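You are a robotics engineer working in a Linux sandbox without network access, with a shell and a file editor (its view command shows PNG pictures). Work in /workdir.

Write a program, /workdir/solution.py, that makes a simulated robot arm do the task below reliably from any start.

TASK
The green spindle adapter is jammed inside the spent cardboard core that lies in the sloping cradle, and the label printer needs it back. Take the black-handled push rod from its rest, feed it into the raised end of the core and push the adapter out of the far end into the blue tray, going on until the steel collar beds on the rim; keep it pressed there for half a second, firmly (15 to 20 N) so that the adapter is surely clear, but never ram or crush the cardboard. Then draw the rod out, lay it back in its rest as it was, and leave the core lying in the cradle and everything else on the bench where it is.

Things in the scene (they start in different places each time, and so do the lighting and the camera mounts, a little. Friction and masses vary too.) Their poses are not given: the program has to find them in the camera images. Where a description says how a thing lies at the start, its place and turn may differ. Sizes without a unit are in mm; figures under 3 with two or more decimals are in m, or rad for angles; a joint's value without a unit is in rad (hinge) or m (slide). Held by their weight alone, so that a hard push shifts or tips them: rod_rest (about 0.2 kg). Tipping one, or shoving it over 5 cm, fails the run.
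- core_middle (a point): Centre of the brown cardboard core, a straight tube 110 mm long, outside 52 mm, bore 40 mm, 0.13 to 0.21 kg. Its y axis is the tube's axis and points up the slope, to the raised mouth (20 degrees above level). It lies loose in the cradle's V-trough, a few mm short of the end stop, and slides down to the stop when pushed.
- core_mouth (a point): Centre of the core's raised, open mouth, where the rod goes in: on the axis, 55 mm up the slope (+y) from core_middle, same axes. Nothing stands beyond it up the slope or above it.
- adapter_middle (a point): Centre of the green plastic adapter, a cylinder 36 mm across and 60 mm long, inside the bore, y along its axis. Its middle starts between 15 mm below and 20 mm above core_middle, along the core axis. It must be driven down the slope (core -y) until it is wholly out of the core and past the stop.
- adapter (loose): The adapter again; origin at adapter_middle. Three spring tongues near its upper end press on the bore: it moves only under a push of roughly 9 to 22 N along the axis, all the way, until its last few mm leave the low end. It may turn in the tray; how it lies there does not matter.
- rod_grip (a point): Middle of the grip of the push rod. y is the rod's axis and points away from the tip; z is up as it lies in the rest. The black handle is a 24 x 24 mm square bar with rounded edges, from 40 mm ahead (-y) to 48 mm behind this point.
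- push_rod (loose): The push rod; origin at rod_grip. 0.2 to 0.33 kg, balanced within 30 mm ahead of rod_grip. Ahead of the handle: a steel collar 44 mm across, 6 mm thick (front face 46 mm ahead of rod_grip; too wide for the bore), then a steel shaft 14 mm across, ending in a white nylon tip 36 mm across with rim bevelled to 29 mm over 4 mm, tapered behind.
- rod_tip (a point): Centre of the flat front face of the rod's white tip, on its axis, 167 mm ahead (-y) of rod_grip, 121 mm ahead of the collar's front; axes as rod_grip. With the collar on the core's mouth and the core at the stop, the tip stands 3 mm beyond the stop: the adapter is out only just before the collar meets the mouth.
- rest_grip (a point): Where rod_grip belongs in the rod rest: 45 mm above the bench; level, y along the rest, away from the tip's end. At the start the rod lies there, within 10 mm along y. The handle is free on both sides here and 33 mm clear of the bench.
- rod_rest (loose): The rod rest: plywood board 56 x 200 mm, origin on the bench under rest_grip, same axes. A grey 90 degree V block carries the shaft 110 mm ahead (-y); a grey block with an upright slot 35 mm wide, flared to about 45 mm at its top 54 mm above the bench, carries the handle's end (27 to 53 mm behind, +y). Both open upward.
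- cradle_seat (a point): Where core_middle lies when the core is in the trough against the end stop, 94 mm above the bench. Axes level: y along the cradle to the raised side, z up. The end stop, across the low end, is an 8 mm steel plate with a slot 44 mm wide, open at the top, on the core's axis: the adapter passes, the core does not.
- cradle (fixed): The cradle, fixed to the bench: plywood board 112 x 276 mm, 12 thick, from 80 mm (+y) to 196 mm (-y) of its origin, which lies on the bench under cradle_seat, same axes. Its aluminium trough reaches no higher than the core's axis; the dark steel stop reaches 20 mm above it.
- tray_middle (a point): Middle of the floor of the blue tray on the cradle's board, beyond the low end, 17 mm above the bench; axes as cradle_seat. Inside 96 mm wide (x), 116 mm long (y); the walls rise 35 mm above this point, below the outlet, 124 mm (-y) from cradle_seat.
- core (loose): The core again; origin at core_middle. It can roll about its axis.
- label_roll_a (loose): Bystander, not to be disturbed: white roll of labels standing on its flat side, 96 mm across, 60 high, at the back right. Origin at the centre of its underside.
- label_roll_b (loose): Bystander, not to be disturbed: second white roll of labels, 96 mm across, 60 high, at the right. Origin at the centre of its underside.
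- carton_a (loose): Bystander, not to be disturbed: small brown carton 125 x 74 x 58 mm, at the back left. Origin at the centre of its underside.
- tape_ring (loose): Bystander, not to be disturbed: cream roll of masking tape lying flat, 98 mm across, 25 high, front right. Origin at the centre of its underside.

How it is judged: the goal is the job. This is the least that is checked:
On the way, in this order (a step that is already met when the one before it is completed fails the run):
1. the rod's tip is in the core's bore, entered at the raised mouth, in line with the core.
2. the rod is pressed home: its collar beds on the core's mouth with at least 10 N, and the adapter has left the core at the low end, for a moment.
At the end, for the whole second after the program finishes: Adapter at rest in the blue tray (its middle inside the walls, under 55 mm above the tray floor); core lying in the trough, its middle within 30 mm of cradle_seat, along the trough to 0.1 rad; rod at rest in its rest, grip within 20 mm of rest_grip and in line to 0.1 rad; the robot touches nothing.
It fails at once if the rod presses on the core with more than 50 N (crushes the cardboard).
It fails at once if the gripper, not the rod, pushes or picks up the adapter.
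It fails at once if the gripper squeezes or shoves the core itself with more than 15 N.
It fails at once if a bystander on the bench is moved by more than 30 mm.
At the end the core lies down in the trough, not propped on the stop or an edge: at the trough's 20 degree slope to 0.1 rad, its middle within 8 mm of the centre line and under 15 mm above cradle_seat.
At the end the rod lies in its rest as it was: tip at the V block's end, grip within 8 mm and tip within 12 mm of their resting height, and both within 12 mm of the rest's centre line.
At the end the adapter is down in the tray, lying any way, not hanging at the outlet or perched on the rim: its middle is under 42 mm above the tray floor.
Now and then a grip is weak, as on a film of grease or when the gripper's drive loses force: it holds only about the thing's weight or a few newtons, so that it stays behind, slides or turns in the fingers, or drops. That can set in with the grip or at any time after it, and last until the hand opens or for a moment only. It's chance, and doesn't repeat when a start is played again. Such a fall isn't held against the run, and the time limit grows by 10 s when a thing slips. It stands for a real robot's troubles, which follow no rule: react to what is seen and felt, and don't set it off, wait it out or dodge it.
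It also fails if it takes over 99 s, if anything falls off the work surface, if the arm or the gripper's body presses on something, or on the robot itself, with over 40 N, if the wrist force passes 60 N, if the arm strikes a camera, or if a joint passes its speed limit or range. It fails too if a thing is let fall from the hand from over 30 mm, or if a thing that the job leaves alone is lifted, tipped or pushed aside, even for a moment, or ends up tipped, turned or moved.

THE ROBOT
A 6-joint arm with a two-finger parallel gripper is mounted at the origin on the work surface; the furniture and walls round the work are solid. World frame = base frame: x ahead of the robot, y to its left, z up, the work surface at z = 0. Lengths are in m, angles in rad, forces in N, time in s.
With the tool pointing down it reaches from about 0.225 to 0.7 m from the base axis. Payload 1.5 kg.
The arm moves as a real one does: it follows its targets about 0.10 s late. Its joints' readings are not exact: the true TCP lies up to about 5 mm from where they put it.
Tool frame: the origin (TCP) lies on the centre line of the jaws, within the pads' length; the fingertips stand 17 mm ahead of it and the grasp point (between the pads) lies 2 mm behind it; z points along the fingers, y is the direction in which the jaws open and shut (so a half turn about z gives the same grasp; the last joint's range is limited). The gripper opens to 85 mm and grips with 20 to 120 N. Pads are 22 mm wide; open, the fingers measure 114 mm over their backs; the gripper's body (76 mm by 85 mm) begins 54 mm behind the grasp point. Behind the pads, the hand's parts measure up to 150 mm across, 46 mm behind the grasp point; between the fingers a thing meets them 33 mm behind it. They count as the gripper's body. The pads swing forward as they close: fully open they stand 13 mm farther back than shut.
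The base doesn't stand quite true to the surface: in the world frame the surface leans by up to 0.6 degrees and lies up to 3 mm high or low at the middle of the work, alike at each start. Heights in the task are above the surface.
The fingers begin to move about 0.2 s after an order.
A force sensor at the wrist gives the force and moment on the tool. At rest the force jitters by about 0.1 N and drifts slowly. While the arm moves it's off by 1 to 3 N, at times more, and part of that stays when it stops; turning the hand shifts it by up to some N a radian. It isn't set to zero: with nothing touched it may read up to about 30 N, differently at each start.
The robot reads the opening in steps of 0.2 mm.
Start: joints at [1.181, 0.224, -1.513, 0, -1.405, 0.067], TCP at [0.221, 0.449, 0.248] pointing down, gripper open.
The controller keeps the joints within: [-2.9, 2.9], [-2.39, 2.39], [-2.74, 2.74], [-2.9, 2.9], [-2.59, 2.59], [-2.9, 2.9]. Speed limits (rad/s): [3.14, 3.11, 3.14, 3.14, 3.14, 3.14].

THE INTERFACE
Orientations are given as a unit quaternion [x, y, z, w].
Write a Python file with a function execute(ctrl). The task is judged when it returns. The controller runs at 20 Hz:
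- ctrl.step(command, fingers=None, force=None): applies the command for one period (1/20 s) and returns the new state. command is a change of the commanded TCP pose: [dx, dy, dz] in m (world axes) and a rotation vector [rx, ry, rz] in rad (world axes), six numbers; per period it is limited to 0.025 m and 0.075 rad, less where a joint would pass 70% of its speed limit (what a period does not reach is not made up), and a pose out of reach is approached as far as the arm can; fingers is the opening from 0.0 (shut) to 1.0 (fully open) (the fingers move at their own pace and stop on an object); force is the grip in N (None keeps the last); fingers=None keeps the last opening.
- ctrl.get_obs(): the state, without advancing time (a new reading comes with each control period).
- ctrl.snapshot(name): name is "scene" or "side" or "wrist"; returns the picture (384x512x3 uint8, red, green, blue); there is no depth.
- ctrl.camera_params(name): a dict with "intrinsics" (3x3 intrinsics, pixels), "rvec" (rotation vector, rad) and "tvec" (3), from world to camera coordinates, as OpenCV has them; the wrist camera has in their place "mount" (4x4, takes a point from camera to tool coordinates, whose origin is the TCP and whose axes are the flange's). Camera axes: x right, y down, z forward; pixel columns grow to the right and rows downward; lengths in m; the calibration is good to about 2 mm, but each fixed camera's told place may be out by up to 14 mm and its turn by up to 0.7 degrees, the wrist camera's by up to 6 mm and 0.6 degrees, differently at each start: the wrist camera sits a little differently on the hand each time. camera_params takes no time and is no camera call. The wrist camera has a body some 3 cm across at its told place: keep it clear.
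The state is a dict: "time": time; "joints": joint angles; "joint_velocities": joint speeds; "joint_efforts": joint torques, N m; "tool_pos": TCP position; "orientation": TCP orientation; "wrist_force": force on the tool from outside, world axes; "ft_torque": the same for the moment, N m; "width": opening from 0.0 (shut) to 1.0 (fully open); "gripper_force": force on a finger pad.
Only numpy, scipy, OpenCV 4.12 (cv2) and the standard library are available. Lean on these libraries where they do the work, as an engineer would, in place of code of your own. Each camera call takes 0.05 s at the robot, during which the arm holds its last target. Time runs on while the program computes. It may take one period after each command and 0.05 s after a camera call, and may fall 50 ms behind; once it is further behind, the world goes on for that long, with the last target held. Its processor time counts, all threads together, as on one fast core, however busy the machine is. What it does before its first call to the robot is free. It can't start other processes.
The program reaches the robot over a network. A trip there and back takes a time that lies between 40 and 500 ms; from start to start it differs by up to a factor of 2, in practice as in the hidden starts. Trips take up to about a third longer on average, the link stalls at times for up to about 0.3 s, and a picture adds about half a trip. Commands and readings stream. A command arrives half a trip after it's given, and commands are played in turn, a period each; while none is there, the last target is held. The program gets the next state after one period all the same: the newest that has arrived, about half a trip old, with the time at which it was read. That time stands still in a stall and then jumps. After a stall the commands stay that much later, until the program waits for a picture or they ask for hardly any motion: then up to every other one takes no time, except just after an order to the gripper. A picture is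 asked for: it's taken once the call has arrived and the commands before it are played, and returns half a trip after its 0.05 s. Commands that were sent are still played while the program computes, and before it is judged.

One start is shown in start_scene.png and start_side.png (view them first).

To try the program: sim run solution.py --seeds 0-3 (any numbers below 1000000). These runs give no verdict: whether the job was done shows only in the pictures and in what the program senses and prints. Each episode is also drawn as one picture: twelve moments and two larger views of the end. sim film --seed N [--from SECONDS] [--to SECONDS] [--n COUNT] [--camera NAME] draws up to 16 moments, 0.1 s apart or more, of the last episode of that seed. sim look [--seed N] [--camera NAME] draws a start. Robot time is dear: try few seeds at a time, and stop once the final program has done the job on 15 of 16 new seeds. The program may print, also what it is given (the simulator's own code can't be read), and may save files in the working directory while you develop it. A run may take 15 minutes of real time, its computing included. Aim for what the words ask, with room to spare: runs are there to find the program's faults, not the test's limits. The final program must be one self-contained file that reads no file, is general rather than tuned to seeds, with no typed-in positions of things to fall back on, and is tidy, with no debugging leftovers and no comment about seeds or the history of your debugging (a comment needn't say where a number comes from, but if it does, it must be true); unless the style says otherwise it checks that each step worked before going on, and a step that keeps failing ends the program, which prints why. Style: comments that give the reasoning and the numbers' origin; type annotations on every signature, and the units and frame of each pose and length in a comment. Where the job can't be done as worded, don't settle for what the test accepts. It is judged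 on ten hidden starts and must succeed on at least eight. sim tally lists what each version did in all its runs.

View /workdir/start_scene.png

View /workdir/start_side.png

```bash
cd /workdir; ls -la; sim --help; sim run --help; sim look --help; sim film --help; nproc; python3 -V
```

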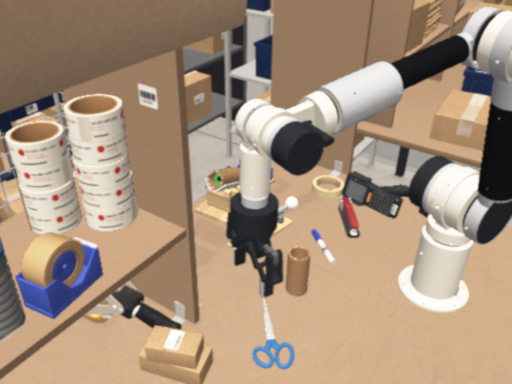

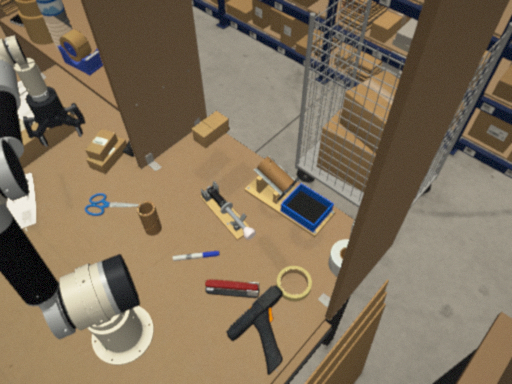

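```text
total 640
drwxr-xr-x  3 agent agent   4096 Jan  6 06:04 .
drwxr-xr-x 23 root  root    4096 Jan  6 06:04 ..
drwxr-xr-x  2 agent agent   4096 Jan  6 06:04 pics
-rw-r--r--  1 agent agent 292397 Jan  1  1970 start_scene.png
-rw-r--r--  1 agent agent 344385 Jan  1  1970 start_side.png
usage: sim [-h] {run,look,film,tally} ...

positional arguments:
  {run,look,film,tally}

options:
  -h, --help            show this help message and exit
usage: sim run [-h] [--seeds SEEDS] [--film] program

positional arguments:
  program

options:
  -h, --help     show this help message and exit
  --seeds SEEDS
  --film
usage: sim look [-h] [--seed SEED] [--camera CAMERA]

options:
  -h, --help       show this help message and exit
  --seed SEED
  --camera CAMERA
usage: sim film [-h] [--seed SEED] [--from START] [--to STOP] [--n N]
                [--camera CAMERA]

options:
  -h, --help       show this help message and exit
  --seed SEED
  --from START
  --to STOP
  --n N
  --camera CAMERA
4
Python 3.13.15
```

```bash
cd /workdir; ls pics; for s in 1 2 3 4; do sim look --seed $s; done; ls pics; sim tally; python3 -c "import matplotlib" ; pip list 2>/dev/null
```

```text
picture: /workdir/pics/look_1.png
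picture: /workdir/pics/look_2.png
picture: /workdir/pics/look_3.png
picture: /workdir/pics/look_4.png
look_1.png
look_2.png
look_3.png
look_4.png
no runs yet
Traceback (most recent call last):
  File "<string>", line 1, in <module>
    import matplotlib
ModuleNotFoundError: No module named 'matplotlib'
```

View /workdir/pics/look_1.png

View /workdir/pics/look_2.png

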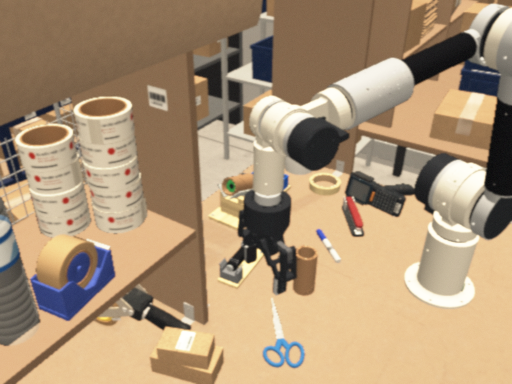

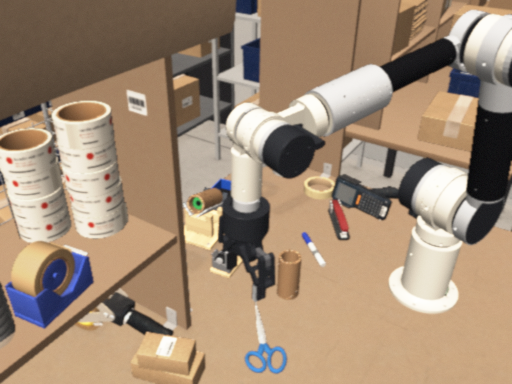

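```bash
cd /workdir; for s in 1 2 3 4 5 6 7 8 9 10 11 12; do sim look --seed $s --camera side; done; sim look --seed 1 --camera wrist; ls pics
```

```text
picture: /workdir/pics/look_5.png
picture: /workdir/pics/look_6.png
picture: /workdir/pics/look_7.png
picture: /workdir/pics/look_8.png
picture: /workdir/pics/look_9.png
picture: /workdir/pics/look_10.png
picture: /workdir/pics/look_11.png
picture: /workdir/pics/look_12.png
picture: /workdir/pics/look_13.png
picture: /workdir/pics/look_14.png
picture: /workdir/pics/look_15.png
picture: /workdir/pics/look_16.png
picture: /workdir/pics/look_17.png
look_1.png
look_10.png
look_11.png
look_12.png
look_13.png
look_14.png
look_15.png
look_16.png
look_17.png
look_2.png
look_3.png
look_4.png
look_5.png
look_6.png
look_7.png
look_8.png
look_9.png
```

```bash
cd /workdir; cat > mont.py <<'E'
import cv2,sys,numpy as np
ims=[cv2.imread(f'pics/look_{i}.png')[90:330,130:390] for i in range(5,17)]
ims=[cv2.resize(i,None,fx=1.8,fy=1.8,interpolation=cv2.INTER_CUBIC) for i in ims]
cv2.imwrite('m.png',np.vstack([np.hstack(ims[k:k+4]) for k in (0,4,8)]))
E
python3 mont.py
```

View /workdir/m.png

View /workdir/pics/look_17.png

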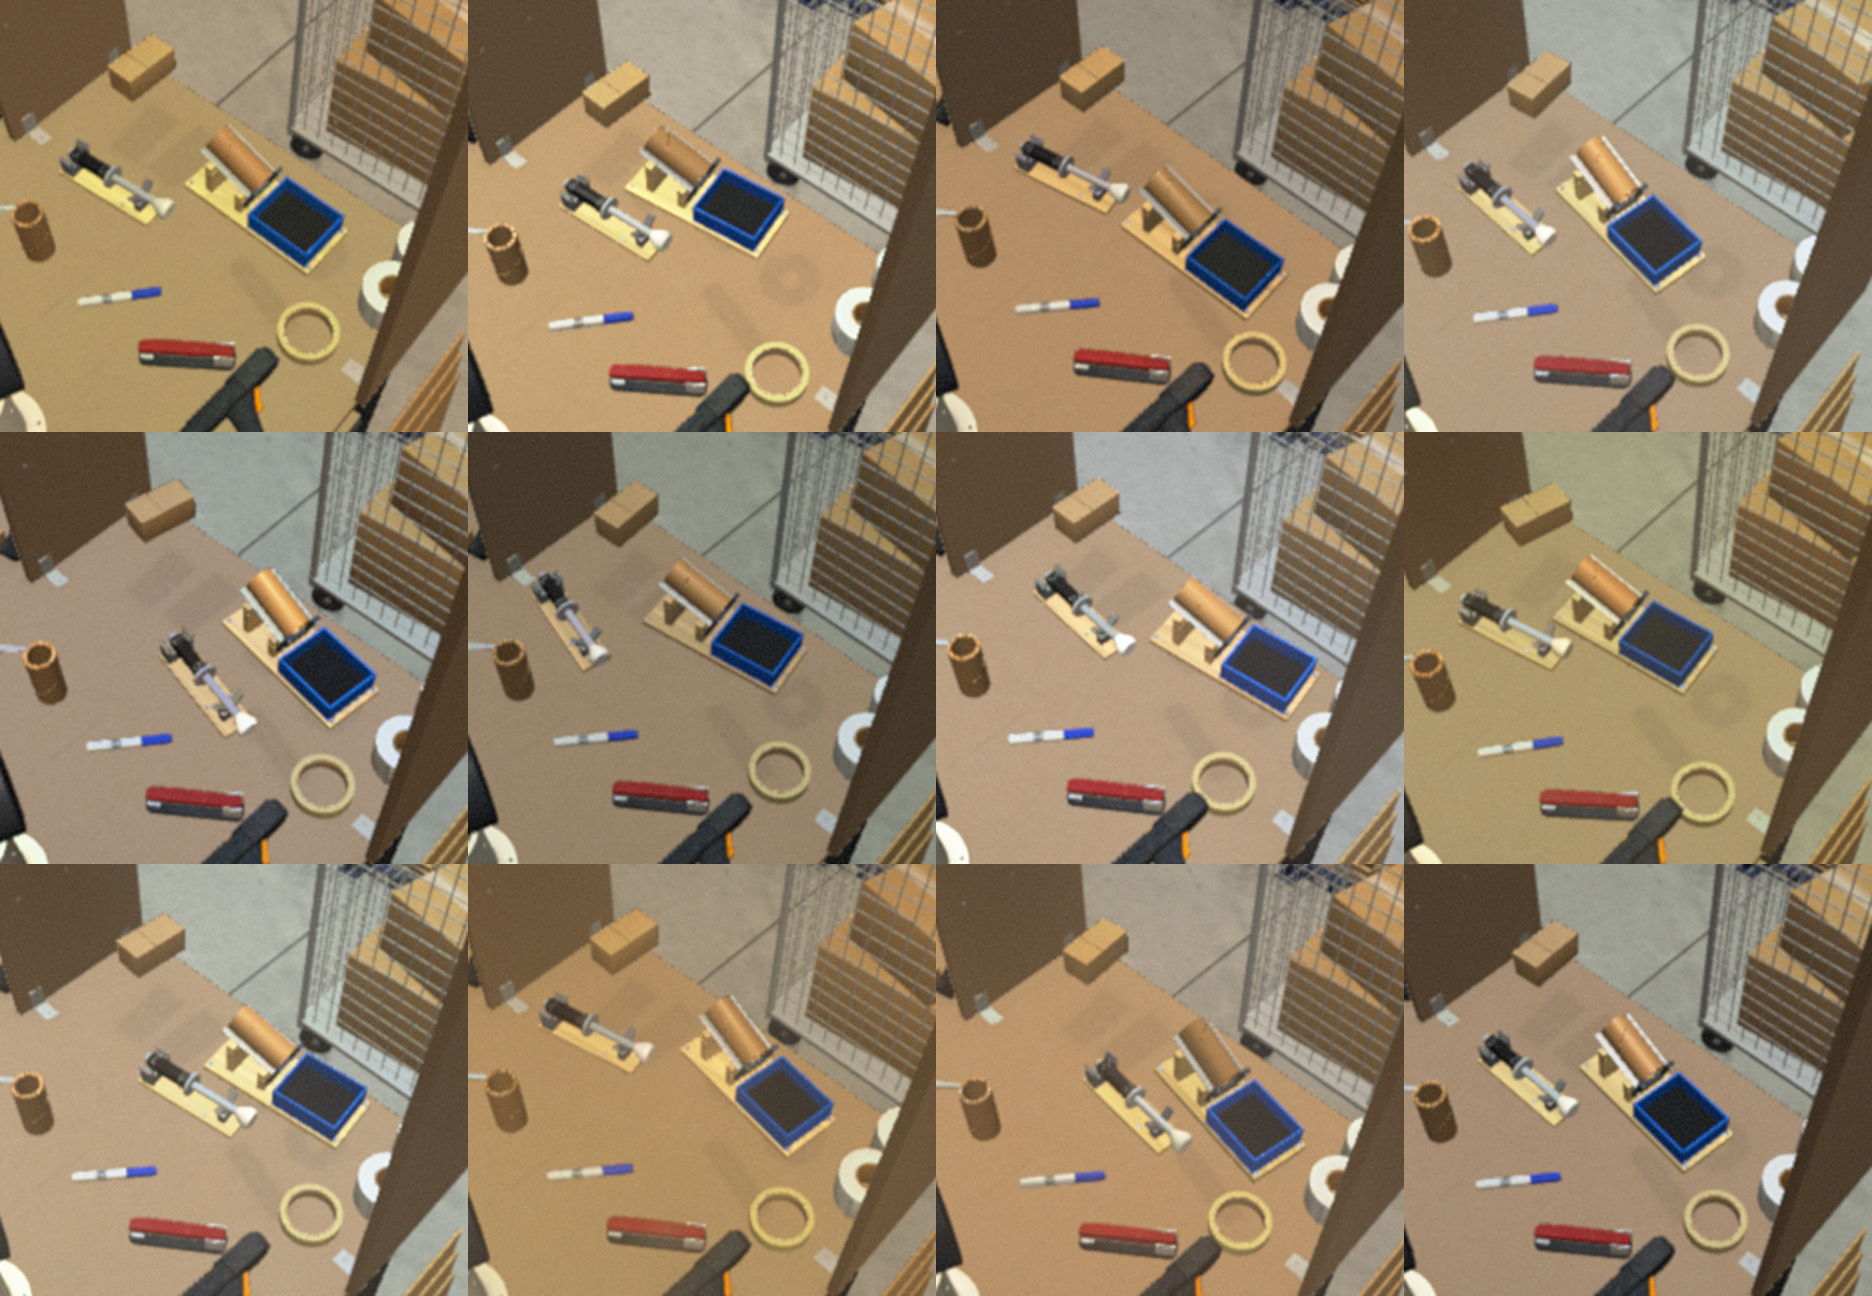

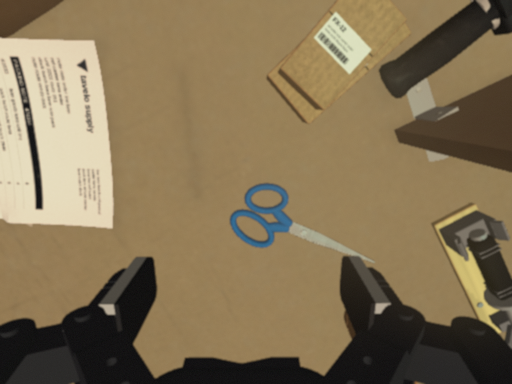

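```bash
cd /workdir; mkdir -p d; cat > p0.py <<'E'
import numpy as np, cv2, pickle
def execute(ctrl):
    np.set_printoptions(precision=4,suppress=True)
    o=ctrl.get_obs(); print(o)
    D={}
    for n in ('scene','side','wrist'):
        p=ctrl.camera_params(n); print(n,p); D[n]=(p,ctrl.snapshot(n)); print(ctrl.get_obs()['time'])
    D['obs']=o
    pickle.dump(D,open('d/p0.pkl','wb'))
E
sim run p0.py --seeds 1; ls . d pics
```

```text
seed 1: ran (1.96 s)
  peaks (forces smoothed over 0.04 s; joint_speed as a share of its limit): {'wrist_N': 0.02, 'joint_speed': 0.0}
  printed:
    {'time': 0.0, 'joints': array([ 1.1806,  0.2244, -1.5139,  0.0001, -1.4046,  0.0666]), 'joint_velocities': array([-0.0002,  0.0002,  0.    , -0.0007,  0.0003,  0.0007]), 'joint_efforts': array([ -0.0559, -17.9518,  17.0776,  -0.5899,   0.0327,   0.0043]), 'tool_pos': array([0.2204, 0.4485, 0.2477]), 'orientation': array([ 0.8489,  0.5286, -0.0005,  0.0003]), 'wrist_force': array([  2.0991, -13.6204,  -6.1474]), 'ft_torque': array([-0.1362,  0.0642, -0.1762]), 'gripper_force': 0.0, 'width': 1.0000819672131147}
    scene {'intrinsics': array([[505.8858,   0.    , 245.9971],
           [  0.    , 505.8858, 191.5984],
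           [  0.    ,   0.    ,   1.    ]]), 'rvec': array([ 0.74  , -2.4219,  1.3314]), 'tvec': array([0.471 , 0.2168, 1.2094])}
    0.1667
    side {'intrinsics': array([[449.2429,   0.    , 254.4013],
           [  0.    , 449.2429, 196.6939],
           [  0.    ,   0.    ,   1.    ]]), 'rvec': array([ 2.3372, -1.0848,  0.331 ]), 'tvec': array([-0.3441,  0.3557,  1.1755])}
    0.3667
    wrist {'intrinsics': array([[314.5635,   0.    , 257.0801],
           [  0.    , 314.5635, 195.0188],
           [  0.    ,   0.    ,   1.    ]]), 'mount': array([[-0.0008, -0.9562, -0.2929,  0.0753],
           [ 1.    , -0.0004, -0.0015,  0.0007],
           [ 0.0013, -0.2929,  0.9562, -0.1251],
           [ 0.    ,  0.    ,  0.    ,  1.    ]])}
    0.6
1 run
.:
d
m.png
mont.py
p0.py
pics
start_scene.png
start_side.png

d:
p0.pkl

pics:
look_1.png
look_10.png
look_11.png
look_12.png
look_13.png
look_14.png
look_15.png
look_16.png
look_17.png
look_2.png
look_3.png
look_4.png
look_5.png
look_6.png
look_7.png
look_8.png
look_9.png
```

```bash
cd /workdir; cat > g.py <<'E'
import pickle,numpy as np,cv2
from scipy.spatial.transform import Rotation as R
np.set_printoptions(precision=3,suppress=True)
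D=pickle.load(open('d/p0.pkl','rb'))
for n in ('scene','side'):
    p,im=D[n]; Rm=R.from_rotvec(p['rvec']).as_matrix(); print(n,-Rm.T@p['tvec'])
    im=cv2.resize(im[...,::-1],None,fx=2.5,fy=2.5,interpolation=cv2.INTER_CUBIC)
    for x in np.arange(0,.81,.1):
        for y in np.arange(-.4,.61,.1):
            u=p['intrinsics']@(Rm@[x,y,0]+p['tvec']);u=((u[:2]/u[2]+.5)*2.5-.5).astype(int)
            cv2.circle(im,tuple(map(int,u)),2,(0,0,255),-1);cv2.putText(im,f'{x:.1f},{y:.1f}',tuple(map(int,u)),0,.35,(255,255,255))
    cv2.imwrite(n+'.png',im)
print(R.from_quat(D['obs']['orientation']).as_matrix())
E
python3 g.py
```

View /workdir/side.png

View /workdir/scene.png

```text
scene [-0.113  1.014  0.831]
side [-0.057 -0.504  1.17 ]
[[ 0.441  0.897 -0.001]
 [ 0.897 -0.441 -0.001]
 [-0.001 -0.    -1.   ]]
```

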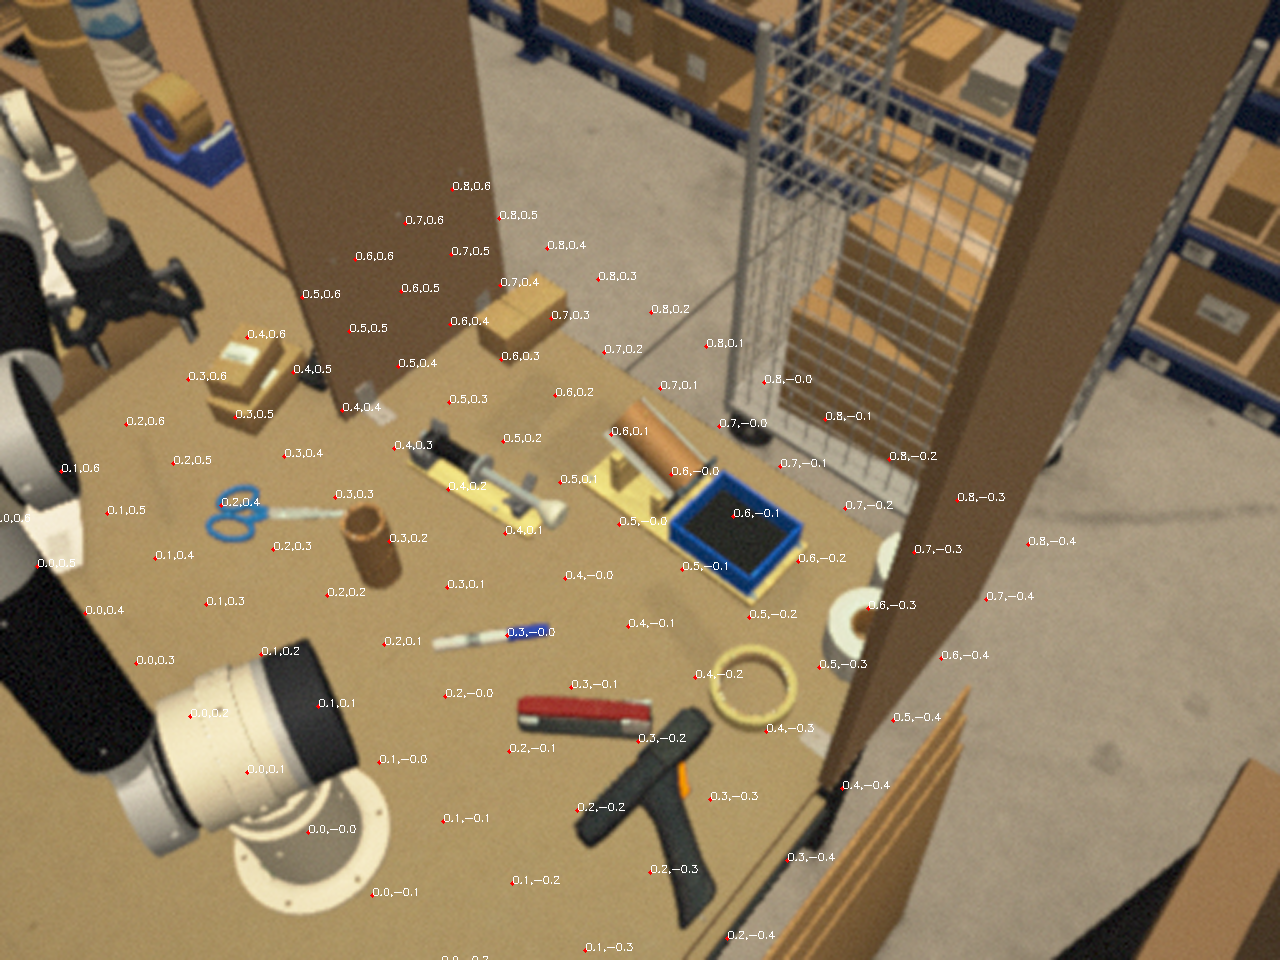

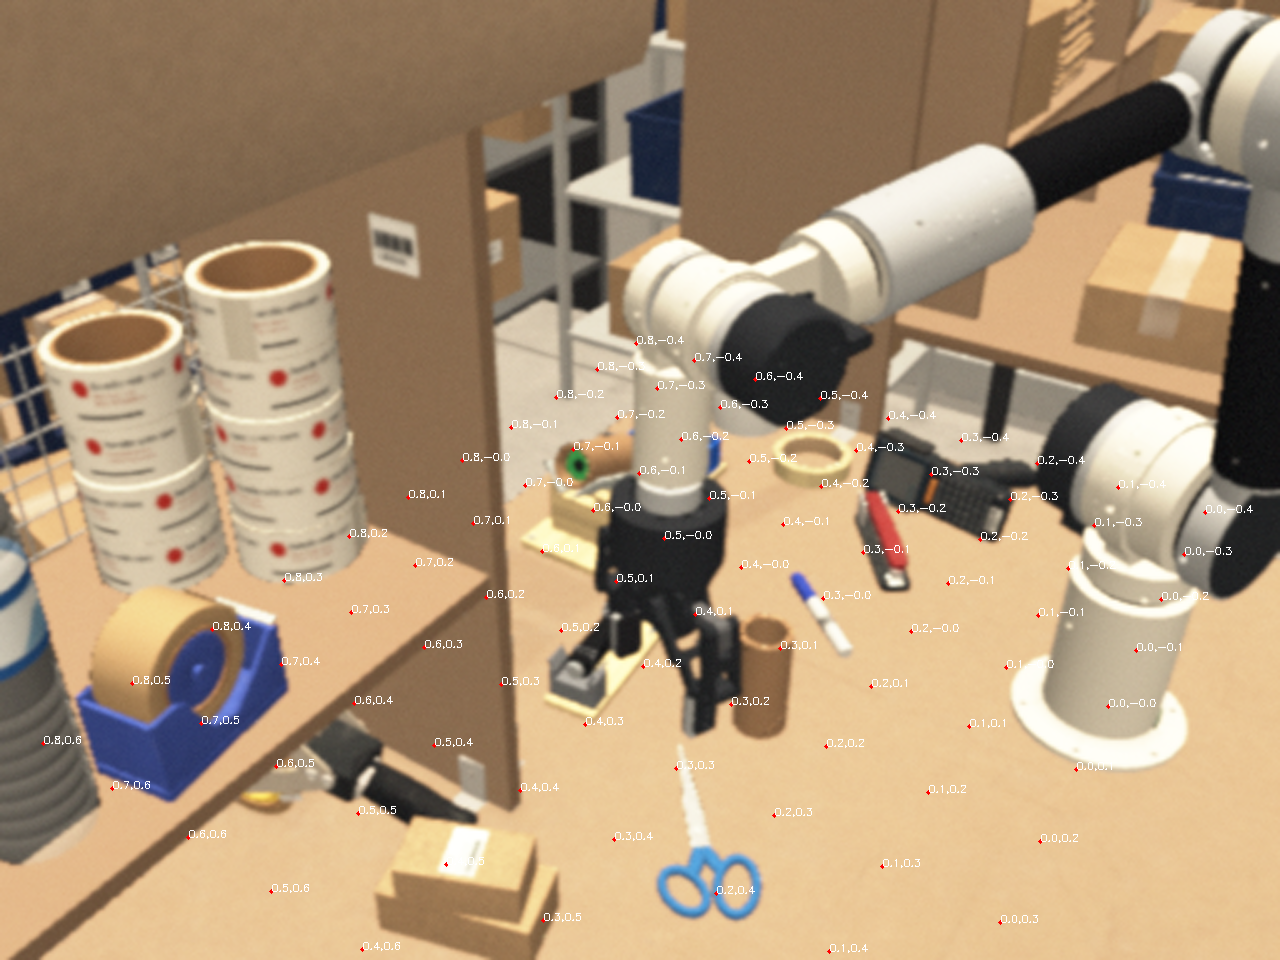

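```bash
cd /workdir; cat > p1.py <<'E'
import numpy as np, cv2, pickle
from scipy.spatial.transform import Rotation as R
def down(yaw,tilt=0):
    return R.from_euler('z',yaw,degrees=True)*R.from_euler('y',tilt,degrees=True)*R.from_euler('x',np.pi)
def execute(ctrl):
    o=ctrl.get_obs(); S={'p':o['tool_pos'].copy(),'r':R.from_quat(o['orientation'])}
    log=[];views=[]
    def st(c,**k):
        o=ctrl.step(c,**k); log.append((S['p'].copy(),S['r'].as_quat(),o))
    def mv(p,r):
        dp=np.array(p)-S['p']; dr=(r*S['r'].inv()).as_rotvec()
        n=int(max(np.linalg.norm(dp)/.25,np.linalg.norm(dr)/.9,.4)*20)+1
        s=np.diff(.5-.5*np.cos(np.linspace(0,np.pi,n+1)))
        for k in s:
            S['p']=S['p']+dp*k; S['r']=R.from_rotvec(dr*k)*S['r']; st(np.r_[dp,dr]*k)
    def shot(names=('wrist',)):
        for _ in range(6): st(np.zeros(6))
        for n in names:
            im=ctrl.snapshot(n); o=ctrl.get_obs(); views.append((n,ctrl.camera_params(n),im,o))
            print(n,o['time'],(o['tool_pos']-S['p']).round(4),o['joints'].round(2),o['wrist_force'].round(1))
    mv([.27,.22,.28],down(30)); 
    mv([.45,.1,.28],down(0)); shot(('wrist','scene','side'))
    mv([.55,.08,.21],down(0)); shot()
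    mv([.55,.10,.21],down(-90)); shot(('wrist','side'))
    mv([.55,.05,.21],down(-90,20)); shot(('wrist','side'))
    mv([.42,.17,.17],down(-83)); shot(('wrist','side','scene'))
    for _ in range(20): st(np.zeros(6),fingers=.3)
    shot()
    pickle.dump((log,views),open('d/p1.pkl','wb'))
E
sim run p1.py --seeds 1; cat > v.py <<'E'
import pickle,cv2,numpy as np
log,V=pickle.load(open('d/p1.pkl','rb'))
w=[cv2.resize(v[2][...,::-1],None,fx=1.8,fy=1.8,interpolation=cv2.INTER_CUBIC) for v in V if v[0]=='wrist']
cv2.imwrite('m.png',np.vstack([np.hstack(w[k:k+2]) for k in (0,2,4)]))
w=[v[2][...,::-1] for v in V if v[0]!='wrist']
cv2.imwrite('m2.png',np.vstack([np.hstack(w[k:k+3]) for k in (0,3)]))
E
python3 v.py
```

View /workdir/m.png

View /workdir/m2.png

```text
seed 1: ran (12.13 s)
  peaks (forces smoothed over 0.04 s; joint_speed as a share of its limit): {'wrist_N': 1.91, 'joint_speed': 0.44}
  printed:
    wrist 2.3167 [-0.0011  0.0004  0.0009] [ 0.29  0.1  -1.58  0.   -1.47  0.29] [  1.6 -13.1  -6.2]
    scene 2.55 [-0.0007  0.0005  0.0006] [ 0.29  0.1  -1.58  0.   -1.47  0.29] [  0.9 -13.2  -6.6]
    side 2.75 [-0.0001  0.0006  0.0005] [ 0.29  0.1  -1.57  0.   -1.46  0.29] [  1.3 -13.3  -6.4]
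    wrist 3.8 [-0.0001 -0.0004 -0.0008] [ 0.2   0.4  -1.38  0.   -1.36  0.21] [  2.  -13.   -6.7]
    wrist 6.1083 [0.0006 0.     0.0009] [ 0.24  0.41 -1.37 -0.   -1.36  1.81] [  0.8 -12.1  -6. ]
    side 6.3167 [0.0002 0.0001 0.0006] [ 0.24  0.41 -1.37 -0.   -1.36  1.81] [  0.5 -12.5  -6.4]
    wrist 7.2833 [0.0016 0.0017 0.0022] [-0.03  0.4  -1.38  0.35 -1.38  1.47] [  1.2 -13.4  -6.2]
    side 7.5167 [0.0005 0.0008 0.0009] [-0.03  0.4  -1.38  0.35 -1.38  1.47] [  0.6 -12.8  -5.7]
    wrist 8.7833 [-0.0003 -0.0014 -0.0006] [ 0.46  0.16 -1.78 -0.   -1.21  1.91] [  1.1 -12.5  -6.3]
    side 9.025 [-0.0002 -0.0003  0.0001] [ 0.46  0.16 -1.78 -0.   -1.2   1.91] [  0.9 -12.7  -6.3]
    scene 9.2583 [-0.0002  0.0001  0.0002] [ 0.46  0.15 -1.78 -0.   -1.2   1.91] [  1.  -12.6  -5.9]
    wrist 10.7833 [-0.0002  0.0001  0.0003] [ 0.46  0.15 -1.78 -0.   -1.2   1.91] [  1.  -12.3  -6.1]
seed 1 drawn, picture: /workdir/pics/film_2_1.png
1 run
```

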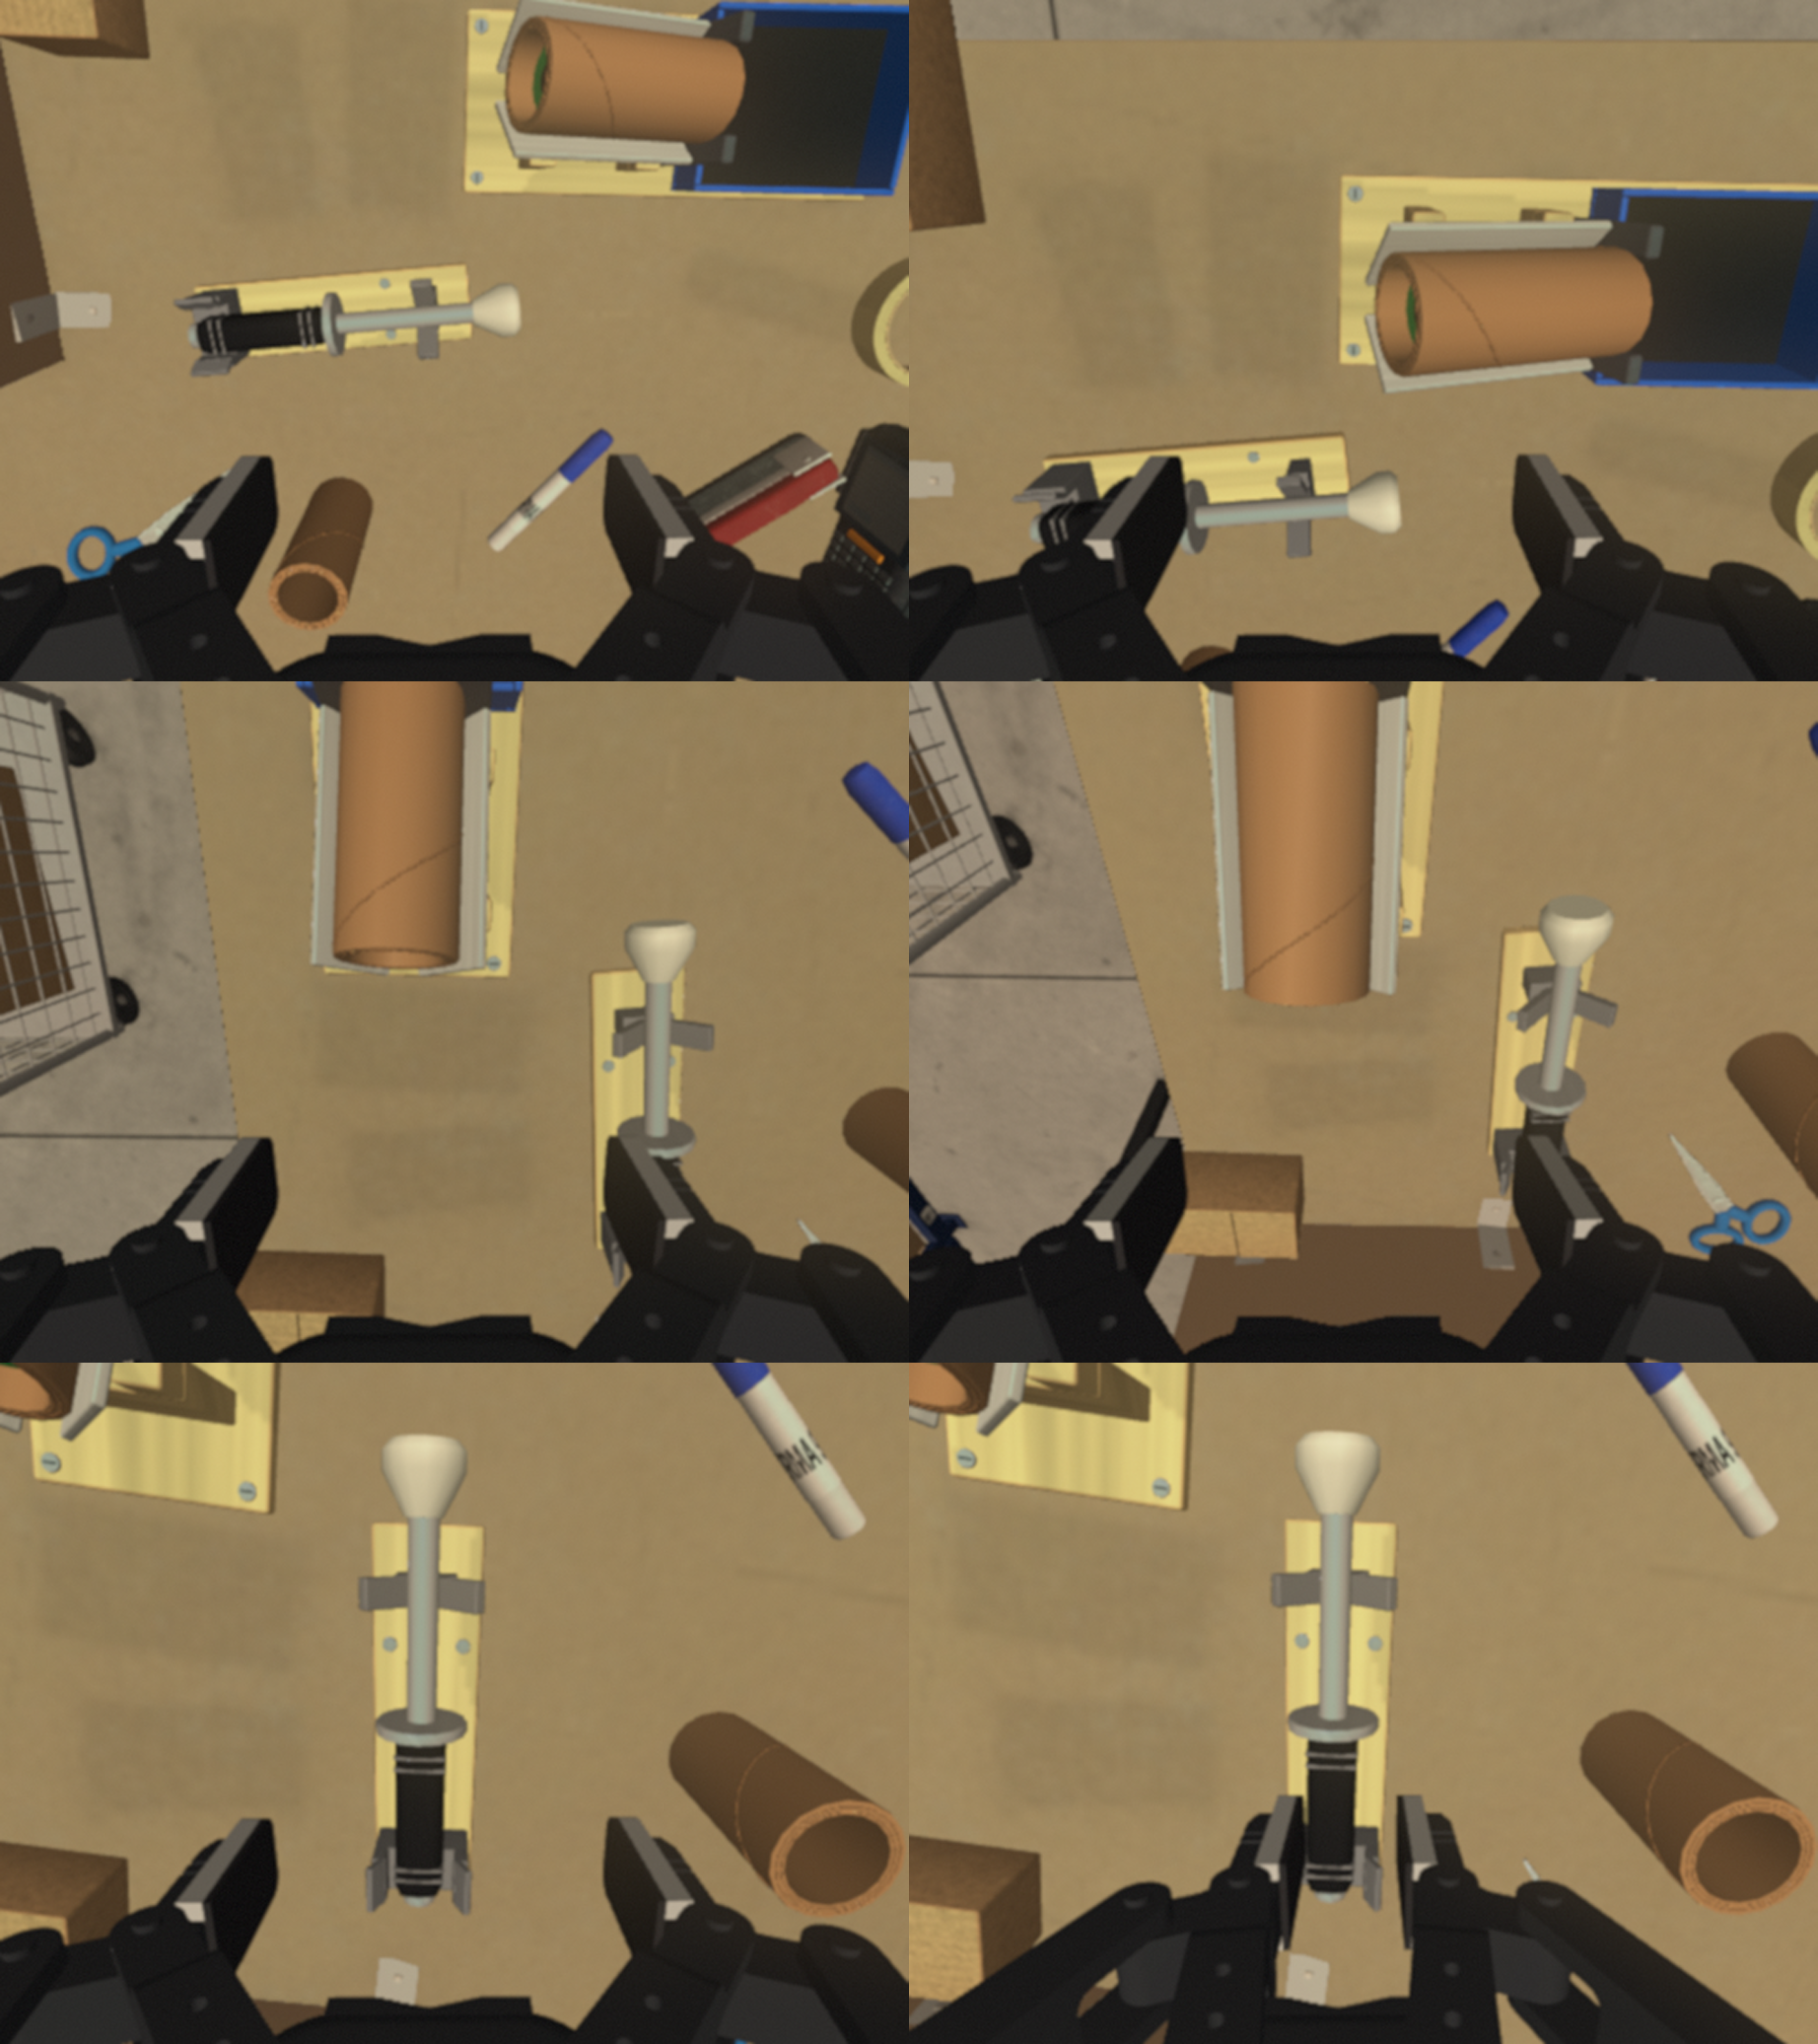

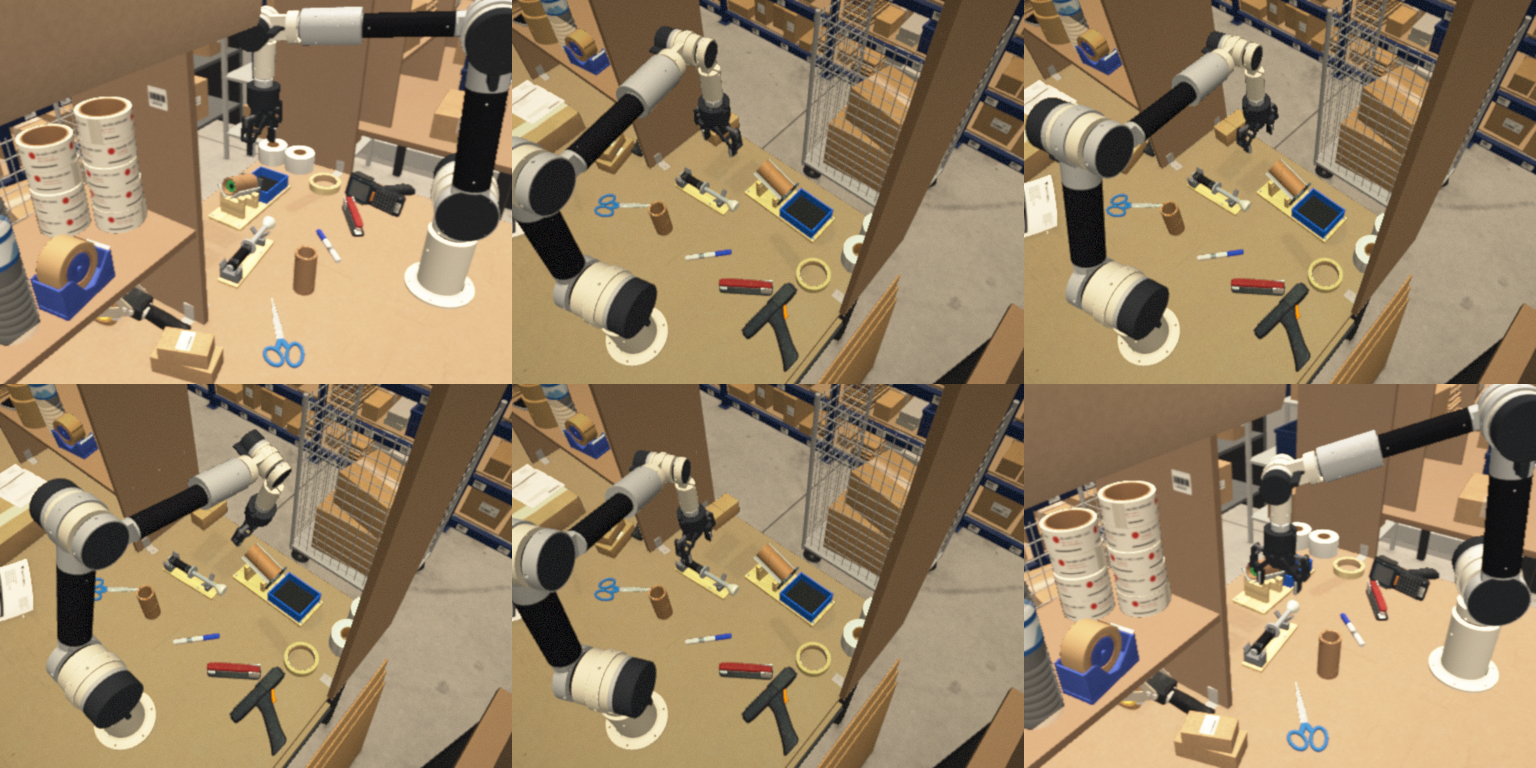

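```bash
cd /workdir; cat > k.py <<'E'
import pickle,numpy as np
from scipy.spatial.transform import Rotation as R
from scipy.optimize import least_squares
np.set_printoptions(precision=4,suppress=True,linewidth=170)
log,V=pickle.load(open('d/p1.pkl','rb'))
Q=np.array([l[2]['joints'] for l in log]);P=np.array([l[2]['tool_pos'] for l in log]);O=R.from_quat([l[2]['orientation'] for l in log])
import itertools
def rots(s):
    ax=['z','y','y','z','y','z'];out=[];r=R.identity(len(Q))
    for i in range(6):
        r=r*R.from_euler(ax[i],s[i]*Q[:,i]);out.append(r)
    return out
best=min(itertools.product([1,-1],repeat=6),key=lambda s:np.std((rots(s)[-1].inv()*O).as_matrix(),axis=0).sum())
r=rots(best);print(best,(r[-1].inv()*O).mean().as_matrix(),np.std((r[-1].inv()*O).as_matrix(),axis=0).sum())
cols=[np.tile([0,0,1.],(len(Q),1)),r[0].apply([0,1,0]),r[1].apply([0,0,1]),r[2].apply([0,0,1]),r[2].apply([1,0,0]),r[3].apply([0,1,0]),r[4].apply([0,0,1])]
A=np.stack([c.ravel() for c in cols],1);x=np.linalg.lstsq(A,P.ravel(),rcond=None)[0];print(x,np.std(A@x-P.ravel()))
for l in log[-62:]:
    o=l[2];print(round(o['time'],3),(o['tool_pos']-l[0])*1e3,(R.from_quat(o['orientation'])*R.from_quat(l[1]).inv()).as_rotvec()*1e3,o['wrist_force'].round(2),o['ft_torque'].round(3),round(o['width'],3))
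E
python3 k.py
```

```text
(1, 1, -1, 1, -1, 1) [[-1. -0.  0.]
 [ 0. -1. -0.]
 [ 0.  0.  1.]] 8.068117290260247e-16
[ 0.2616  0.0126  0.3573  0.4255  0.     -0.0459  0.2914] 1.9839366569891108e-16
6.358 [0.2033 1.6463 0.5583] [-11.979   -0.4587   0.1251] [  0.66 -12.25  -6.27] [ 0.041 -0.027  0.07 ] 1.0
6.425 [0.1558 6.0084 0.5449] [-42.288   -0.3024   0.1715] [  0.82 -12.2   -5.99] [ 0.041 -0.023  0.066] 1.0
6.458 [ 0.1622 12.6169  0.5567] [-88.7607  -0.2828   0.1181] [  0.31 -12.32  -6.1 ] [ 0.038 -0.024  0.059] 1.0
6.525 [ 0.1381 20.8211  0.5213] [-145.2788   -0.312     1.9549] [  0.91 -12.28  -5.97] [ 0.064 -0.025  0.072] 1.0
6.575 [-0.1927 29.4785 -0.021 ] [-194.362     1.7693    8.185 ] [  0.05 -10.36  -5.44] [ 0.138 -0.033  0.076] 1.0
6.617 [-0.4346 36.2661 -0.5194] [-228.5442    4.9598   12.1897] [  1.01 -10.    -7.19] [ 0.132 -0.047  0.072] 1.0
6.65 [-0.3227 40.2404 -0.5571] [-249.328     6.1165   14.4662] [  1.   -11.84  -6.08] [ 0.097 -0.031  0.067] 1.0
6.717 [ 0.0612 35.517  -0.4112] [-213.1618    6.4363   15.303 ] [ -0.71 -14.7   -4.78] [-0.018 -0.058  0.074] 1.0
6.775 [ 0.798  26.7343 -0.123 ] [-157.8019    4.5331   12.5288] [ -0.65 -11.69  -7.19] [-0.139 -0.018  0.073] 1.0
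6.825 [ 2.3458 17.6118  0.5428] [-104.2833   -0.7082    7.7095] [  0.79 -12.79  -9.14] [-0.219 -0.06   0.061] 1.0
6.858 [ 2.5949 12.0017  1.5252] [-73.5926  -2.8063   4.7682] [  1.9  -11.94  -6.71] [-0.284 -0.048  0.064] 1.0
6.925 [2.1597 3.5492 2.4457] [-31.5148  -3.5944  -0.042 ] [ -0.55 -13.46  -6.2 ] [-0.341 -0.024  0.086] 1.0
6.958 [2.0396 1.2572 2.3806] [-20.1299  -3.6519  -1.1387] [ -0.38 -13.13  -5.75] [-0.357 -0.036  0.072] 1.0
7.025 [1.8728 0.0264 2.0974] [-9.3919 -3.7361 -0.3024] [  1.22 -13.27  -5.91] [-0.318 -0.046  0.067] 1.0
7.067 [1.8063 0.5882 2.1502] [-6.4687 -4.0203  1.181 ] [  1.67 -13.25  -6.18] [-0.285 -0.037  0.074] 1.0
7.567 [ 1.8469 -0.7124  1.3047] [ 2.162  -0.6813 -0.5239] [  0.45 -12.82  -6.  ] [-0.271 -0.033  0.067] 1.0
7.625 [ 6.0063 -4.7211  2.518 ] [13.539   0.1705 -4.7696] [  0.79 -12.54  -6.07] [-0.258 -0.035  0.072] 1.0
7.667 [ 12.7655 -11.0727   4.5791] [ 31.7645   1.3681 -11.2349] [  1.   -13.23  -5.84] [-0.27  -0.043  0.073] 1.0
7.725 [ 21.1703 -19.4512   6.6451] [ 56.2309   4.6598 -19.7811] [  1.98 -13.25  -4.66] [-0.262 -0.086  0.067] 1.0
7.758 [ 30.4624 -29.0589   8.5666] [ 85.3531  10.7232 -30.436 ] [  2.46 -15.4   -3.95] [-0.323 -0.112  0.045] 1.0
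7.817 [ 37.8266 -37.8748   8.9194] [107.8785  19.0196 -41.6831] [  0.07 -13.19  -4.  ] [-0.329 -0.075  0.057] 1.0
7.875 [ 44.6312 -45.0139  10.1032] [126.5374  22.2591 -49.9907] [  1.64 -12.93  -6.43] [-0.308 -0.08   0.062] 1.0
7.917 [ 52.2596 -52.2543  12.2652] [145.6378  23.829  -58.7669] [  0.37 -15.04  -4.5 ] [-0.318 -0.103  0.05 ] 1.0
7.95 [ 59.5585 -59.0156  14.4442] [164.0668  25.0356 -66.531 ] [  4.21 -13.2   -4.3 ] [-0.288 -0.112  0.058] 1.0
8.025 [ 54.7481 -54.7261  13.2062] [150.909   25.2845 -63.3271] [ 0.65 -9.95 -4.76] [-0.211 -0.08   0.067] 1.0
8.075 [ 52.5294 -52.7723  12.95  ] [145.5687  25.4629 -61.587 ] [ -1.39 -11.25  -4.96] [-0.152 -0.063  0.067] 1.0
8.125 [ 47.9099 -48.5739  12.0046] [133.8934  24.9685 -57.0262] [  2.7  -12.55  -6.12] [-0.108 -0.047  0.06 ] 1.0
8.175 [ 41.1356 -42.4219  10.3199] [116.422   23.9786 -50.0099] [  0.59 -12.84  -5.75] [-0.067 -0.026  0.066] 1.0
8.225 [ 32.5586 -34.5049   8.0763] [ 94.0356  22.3806 -40.9068] [  0.01 -11.14  -7.04] [-0.009 -0.017  0.061] 1.0
8.258 [ 26.1059 -28.5976   6.2615] [ 77.0967  21.2898 -33.9341] [ -0.29 -12.48  -6.37] [0.012 0.006 0.058] 1.0
8.317 [ 14.1691 -17.5661   2.7953] [ 45.6694  19.1554 -20.9715] [ -1.06 -12.1   -6.19] [0.059 0.023 0.067] 1.0
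8.367 [  6.2411 -10.1486   0.4504] [ 24.7786  17.6341 -11.9245] [ -0.74 -11.3   -5.15] [0.074 0.024 0.051] 1.0
8.425 [ 0.0778 -4.3412 -1.4749] [ 8.6054 16.5681 -4.5109] [  0.4  -11.45  -6.14] [0.114 0.037 0.044] 1.0
8.475 [-2.2259 -1.8573 -2.2267] [ 1.678  15.2662 -1.7707] [  0.46 -11.52  -7.23] [0.086 0.037 0.055] 1.0
8.525 [-2.1351 -1.0923 -2.123 ] [-0.992  12.2635 -1.6303] [  0.69 -12.05  -6.26] [ 0.068 -0.021  0.056] 1.0
8.567 [-1.6392 -1.1812 -1.8992] [-1.969  10.1068 -2.3719] [  0.84 -12.42  -6.32] [ 0.03  -0.029  0.055] 1.0
9.3 [-0.2092  0.0684  0.2346] [-1.5202  0.7256 -0.0616] [  1.03 -12.52  -5.93] [ 0.039 -0.027  0.044] 1.0
9.35 [-0.2139  0.096   0.2706] [-1.5129  0.6737  0.0332] [  0.89 -12.72  -6.08] [ 0.031 -0.013  0.044] 1.0
9.408 [-0.1891  0.0768  0.2596] [-1.5444  0.6232  0.0415] [  0.95 -12.46  -5.86] [ 0.029 -0.029  0.043] 1.0
9.442 [-0.1931  0.0806  0.2699] [-1.5412  0.6064  0.0369] [  0.74 -12.58  -6.09] [ 0.042 -0.011  0.041] 1.0
9.5 [-0.2004  0.0814  0.2848] [-1.5591  0.6016  0.0589] [  0.96 -12.47  -6.13] [ 0.04  -0.013  0.049] 1.0
9.558 [-0.1989  0.0729  0.2449] [-1.6031  0.6269  0.0543] [  1.13 -12.62  -5.9 ] [ 0.044 -0.022  0.041] 1.0
9.6 [-0.1937  0.0564  0.2356] [-1.6088  0.6364  0.0287] [  1.02 -12.56  -6.06] [ 0.033 -0.012  0.052] 0.959
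9.658 [-0.1908  0.0779  0.2544] [-1.5854  0.5887  0.0672] [  0.66 -12.7   -5.9 ] [ 0.042 -0.021  0.057] 0.872
9.7 [-0.192   0.0654  0.2577] [-1.6048  0.5802  0.0539] [  0.91 -12.55  -5.99] [ 0.029 -0.024  0.049] 0.805
9.75 [-0.1743  0.0608  0.2643] [-1.5575  0.539   0.0284] [  1.   -12.61  -5.86] [ 0.032 -0.031  0.056] 0.72
9.808 [-0.2024  0.0719  0.2632] [-1.5523  0.6009  0.0359] [  0.97 -12.59  -6.01] [ 0.041 -0.028  0.048] 0.618
9.85 [-0.1956  0.0693  0.2763] [-1.5661  0.5758 -0.0083] [  0.77 -12.5   -5.93] [ 0.035 -0.017  0.051] 0.545
9.908 [-0.1826  0.0561  0.2666] [-1.5754  0.5796  0.0189] [  0.94 -12.67  -5.97] [ 0.031 -0.021  0.047] 0.437
9.958 [-0.2019  0.0742  0.2569] [-1.5884  0.6067  0.0789] [  0.9  -12.58  -5.78] [ 0.039 -0.015  0.056] 0.347
9.992 [-0.2014  0.0589  0.2455] [-1.589   0.6477 -0.0192] [  0.71 -12.61  -6.11] [ 0.035 -0.015  0.046] 0.306
10.058 [-0.1884  0.0783  0.2725] [-1.5568  0.5808 -0.0085] [  0.9  -12.54  -6.02] [ 0.026 -0.021  0.051] 0.3
10.108 [-0.1522  0.0741  0.2889] [-1.5315  0.4873 -0.0277] [  0.69 -12.47  -5.72] [ 0.039 -0.019  0.05 ] 0.3
10.158 [-0.1666  0.0915  0.2782] [-1.5795  0.4984  0.1363] [  0.99 -12.73  -6.01] [ 0.037 -0.01   0.045] 0.3
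10.2 [-0.1863  0.0808  0.2737] [-1.5518  0.5583  0.0151] [  1.06 -12.7   -5.88] [ 0.042 -0.012  0.047] 0.3
10.258 [-0.1957  0.0827  0.2609] [-1.5498  0.6246 -0.0195] [  1.01 -12.37  -6.1 ] [ 0.032 -0.018  0.054] 0.3
10.308 [-0.2016  0.0641  0.2466] [-1.6197  0.6327  0.0719] [  0.82 -12.48  -6.04] [ 0.028 -0.023  0.046] 0.3
10.35 [-0.1868  0.0615  0.2717] [-1.5915  0.5562  0.0349] [  0.77 -12.66  -5.89] [ 0.037 -0.022  0.053] 0.3
10.392 [-0.194   0.0733  0.2792] [-1.5403  0.5843 -0.0164] [  0.87 -12.54  -6.12] [ 0.032 -0.025  0.042] 0.3
10.433 [-0.2171  0.0817  0.2583] [-1.5913  0.6415  0.0882] [  1.04 -12.54  -5.74] [ 0.033 -0.015  0.058] 0.3
10.5 [-0.2032  0.0799  0.2553] [-1.5948  0.6223  0.0738] [  0.83 -12.6   -5.92] [ 0.04  -0.031  0.05 ] 0.3
10.55 [-0.2212  0.0702  0.2539] [-1.6063  0.6545  0.078 ] [  1.15 -12.5   -5.92] [ 0.022 -0.013  0.057] 0.3
```

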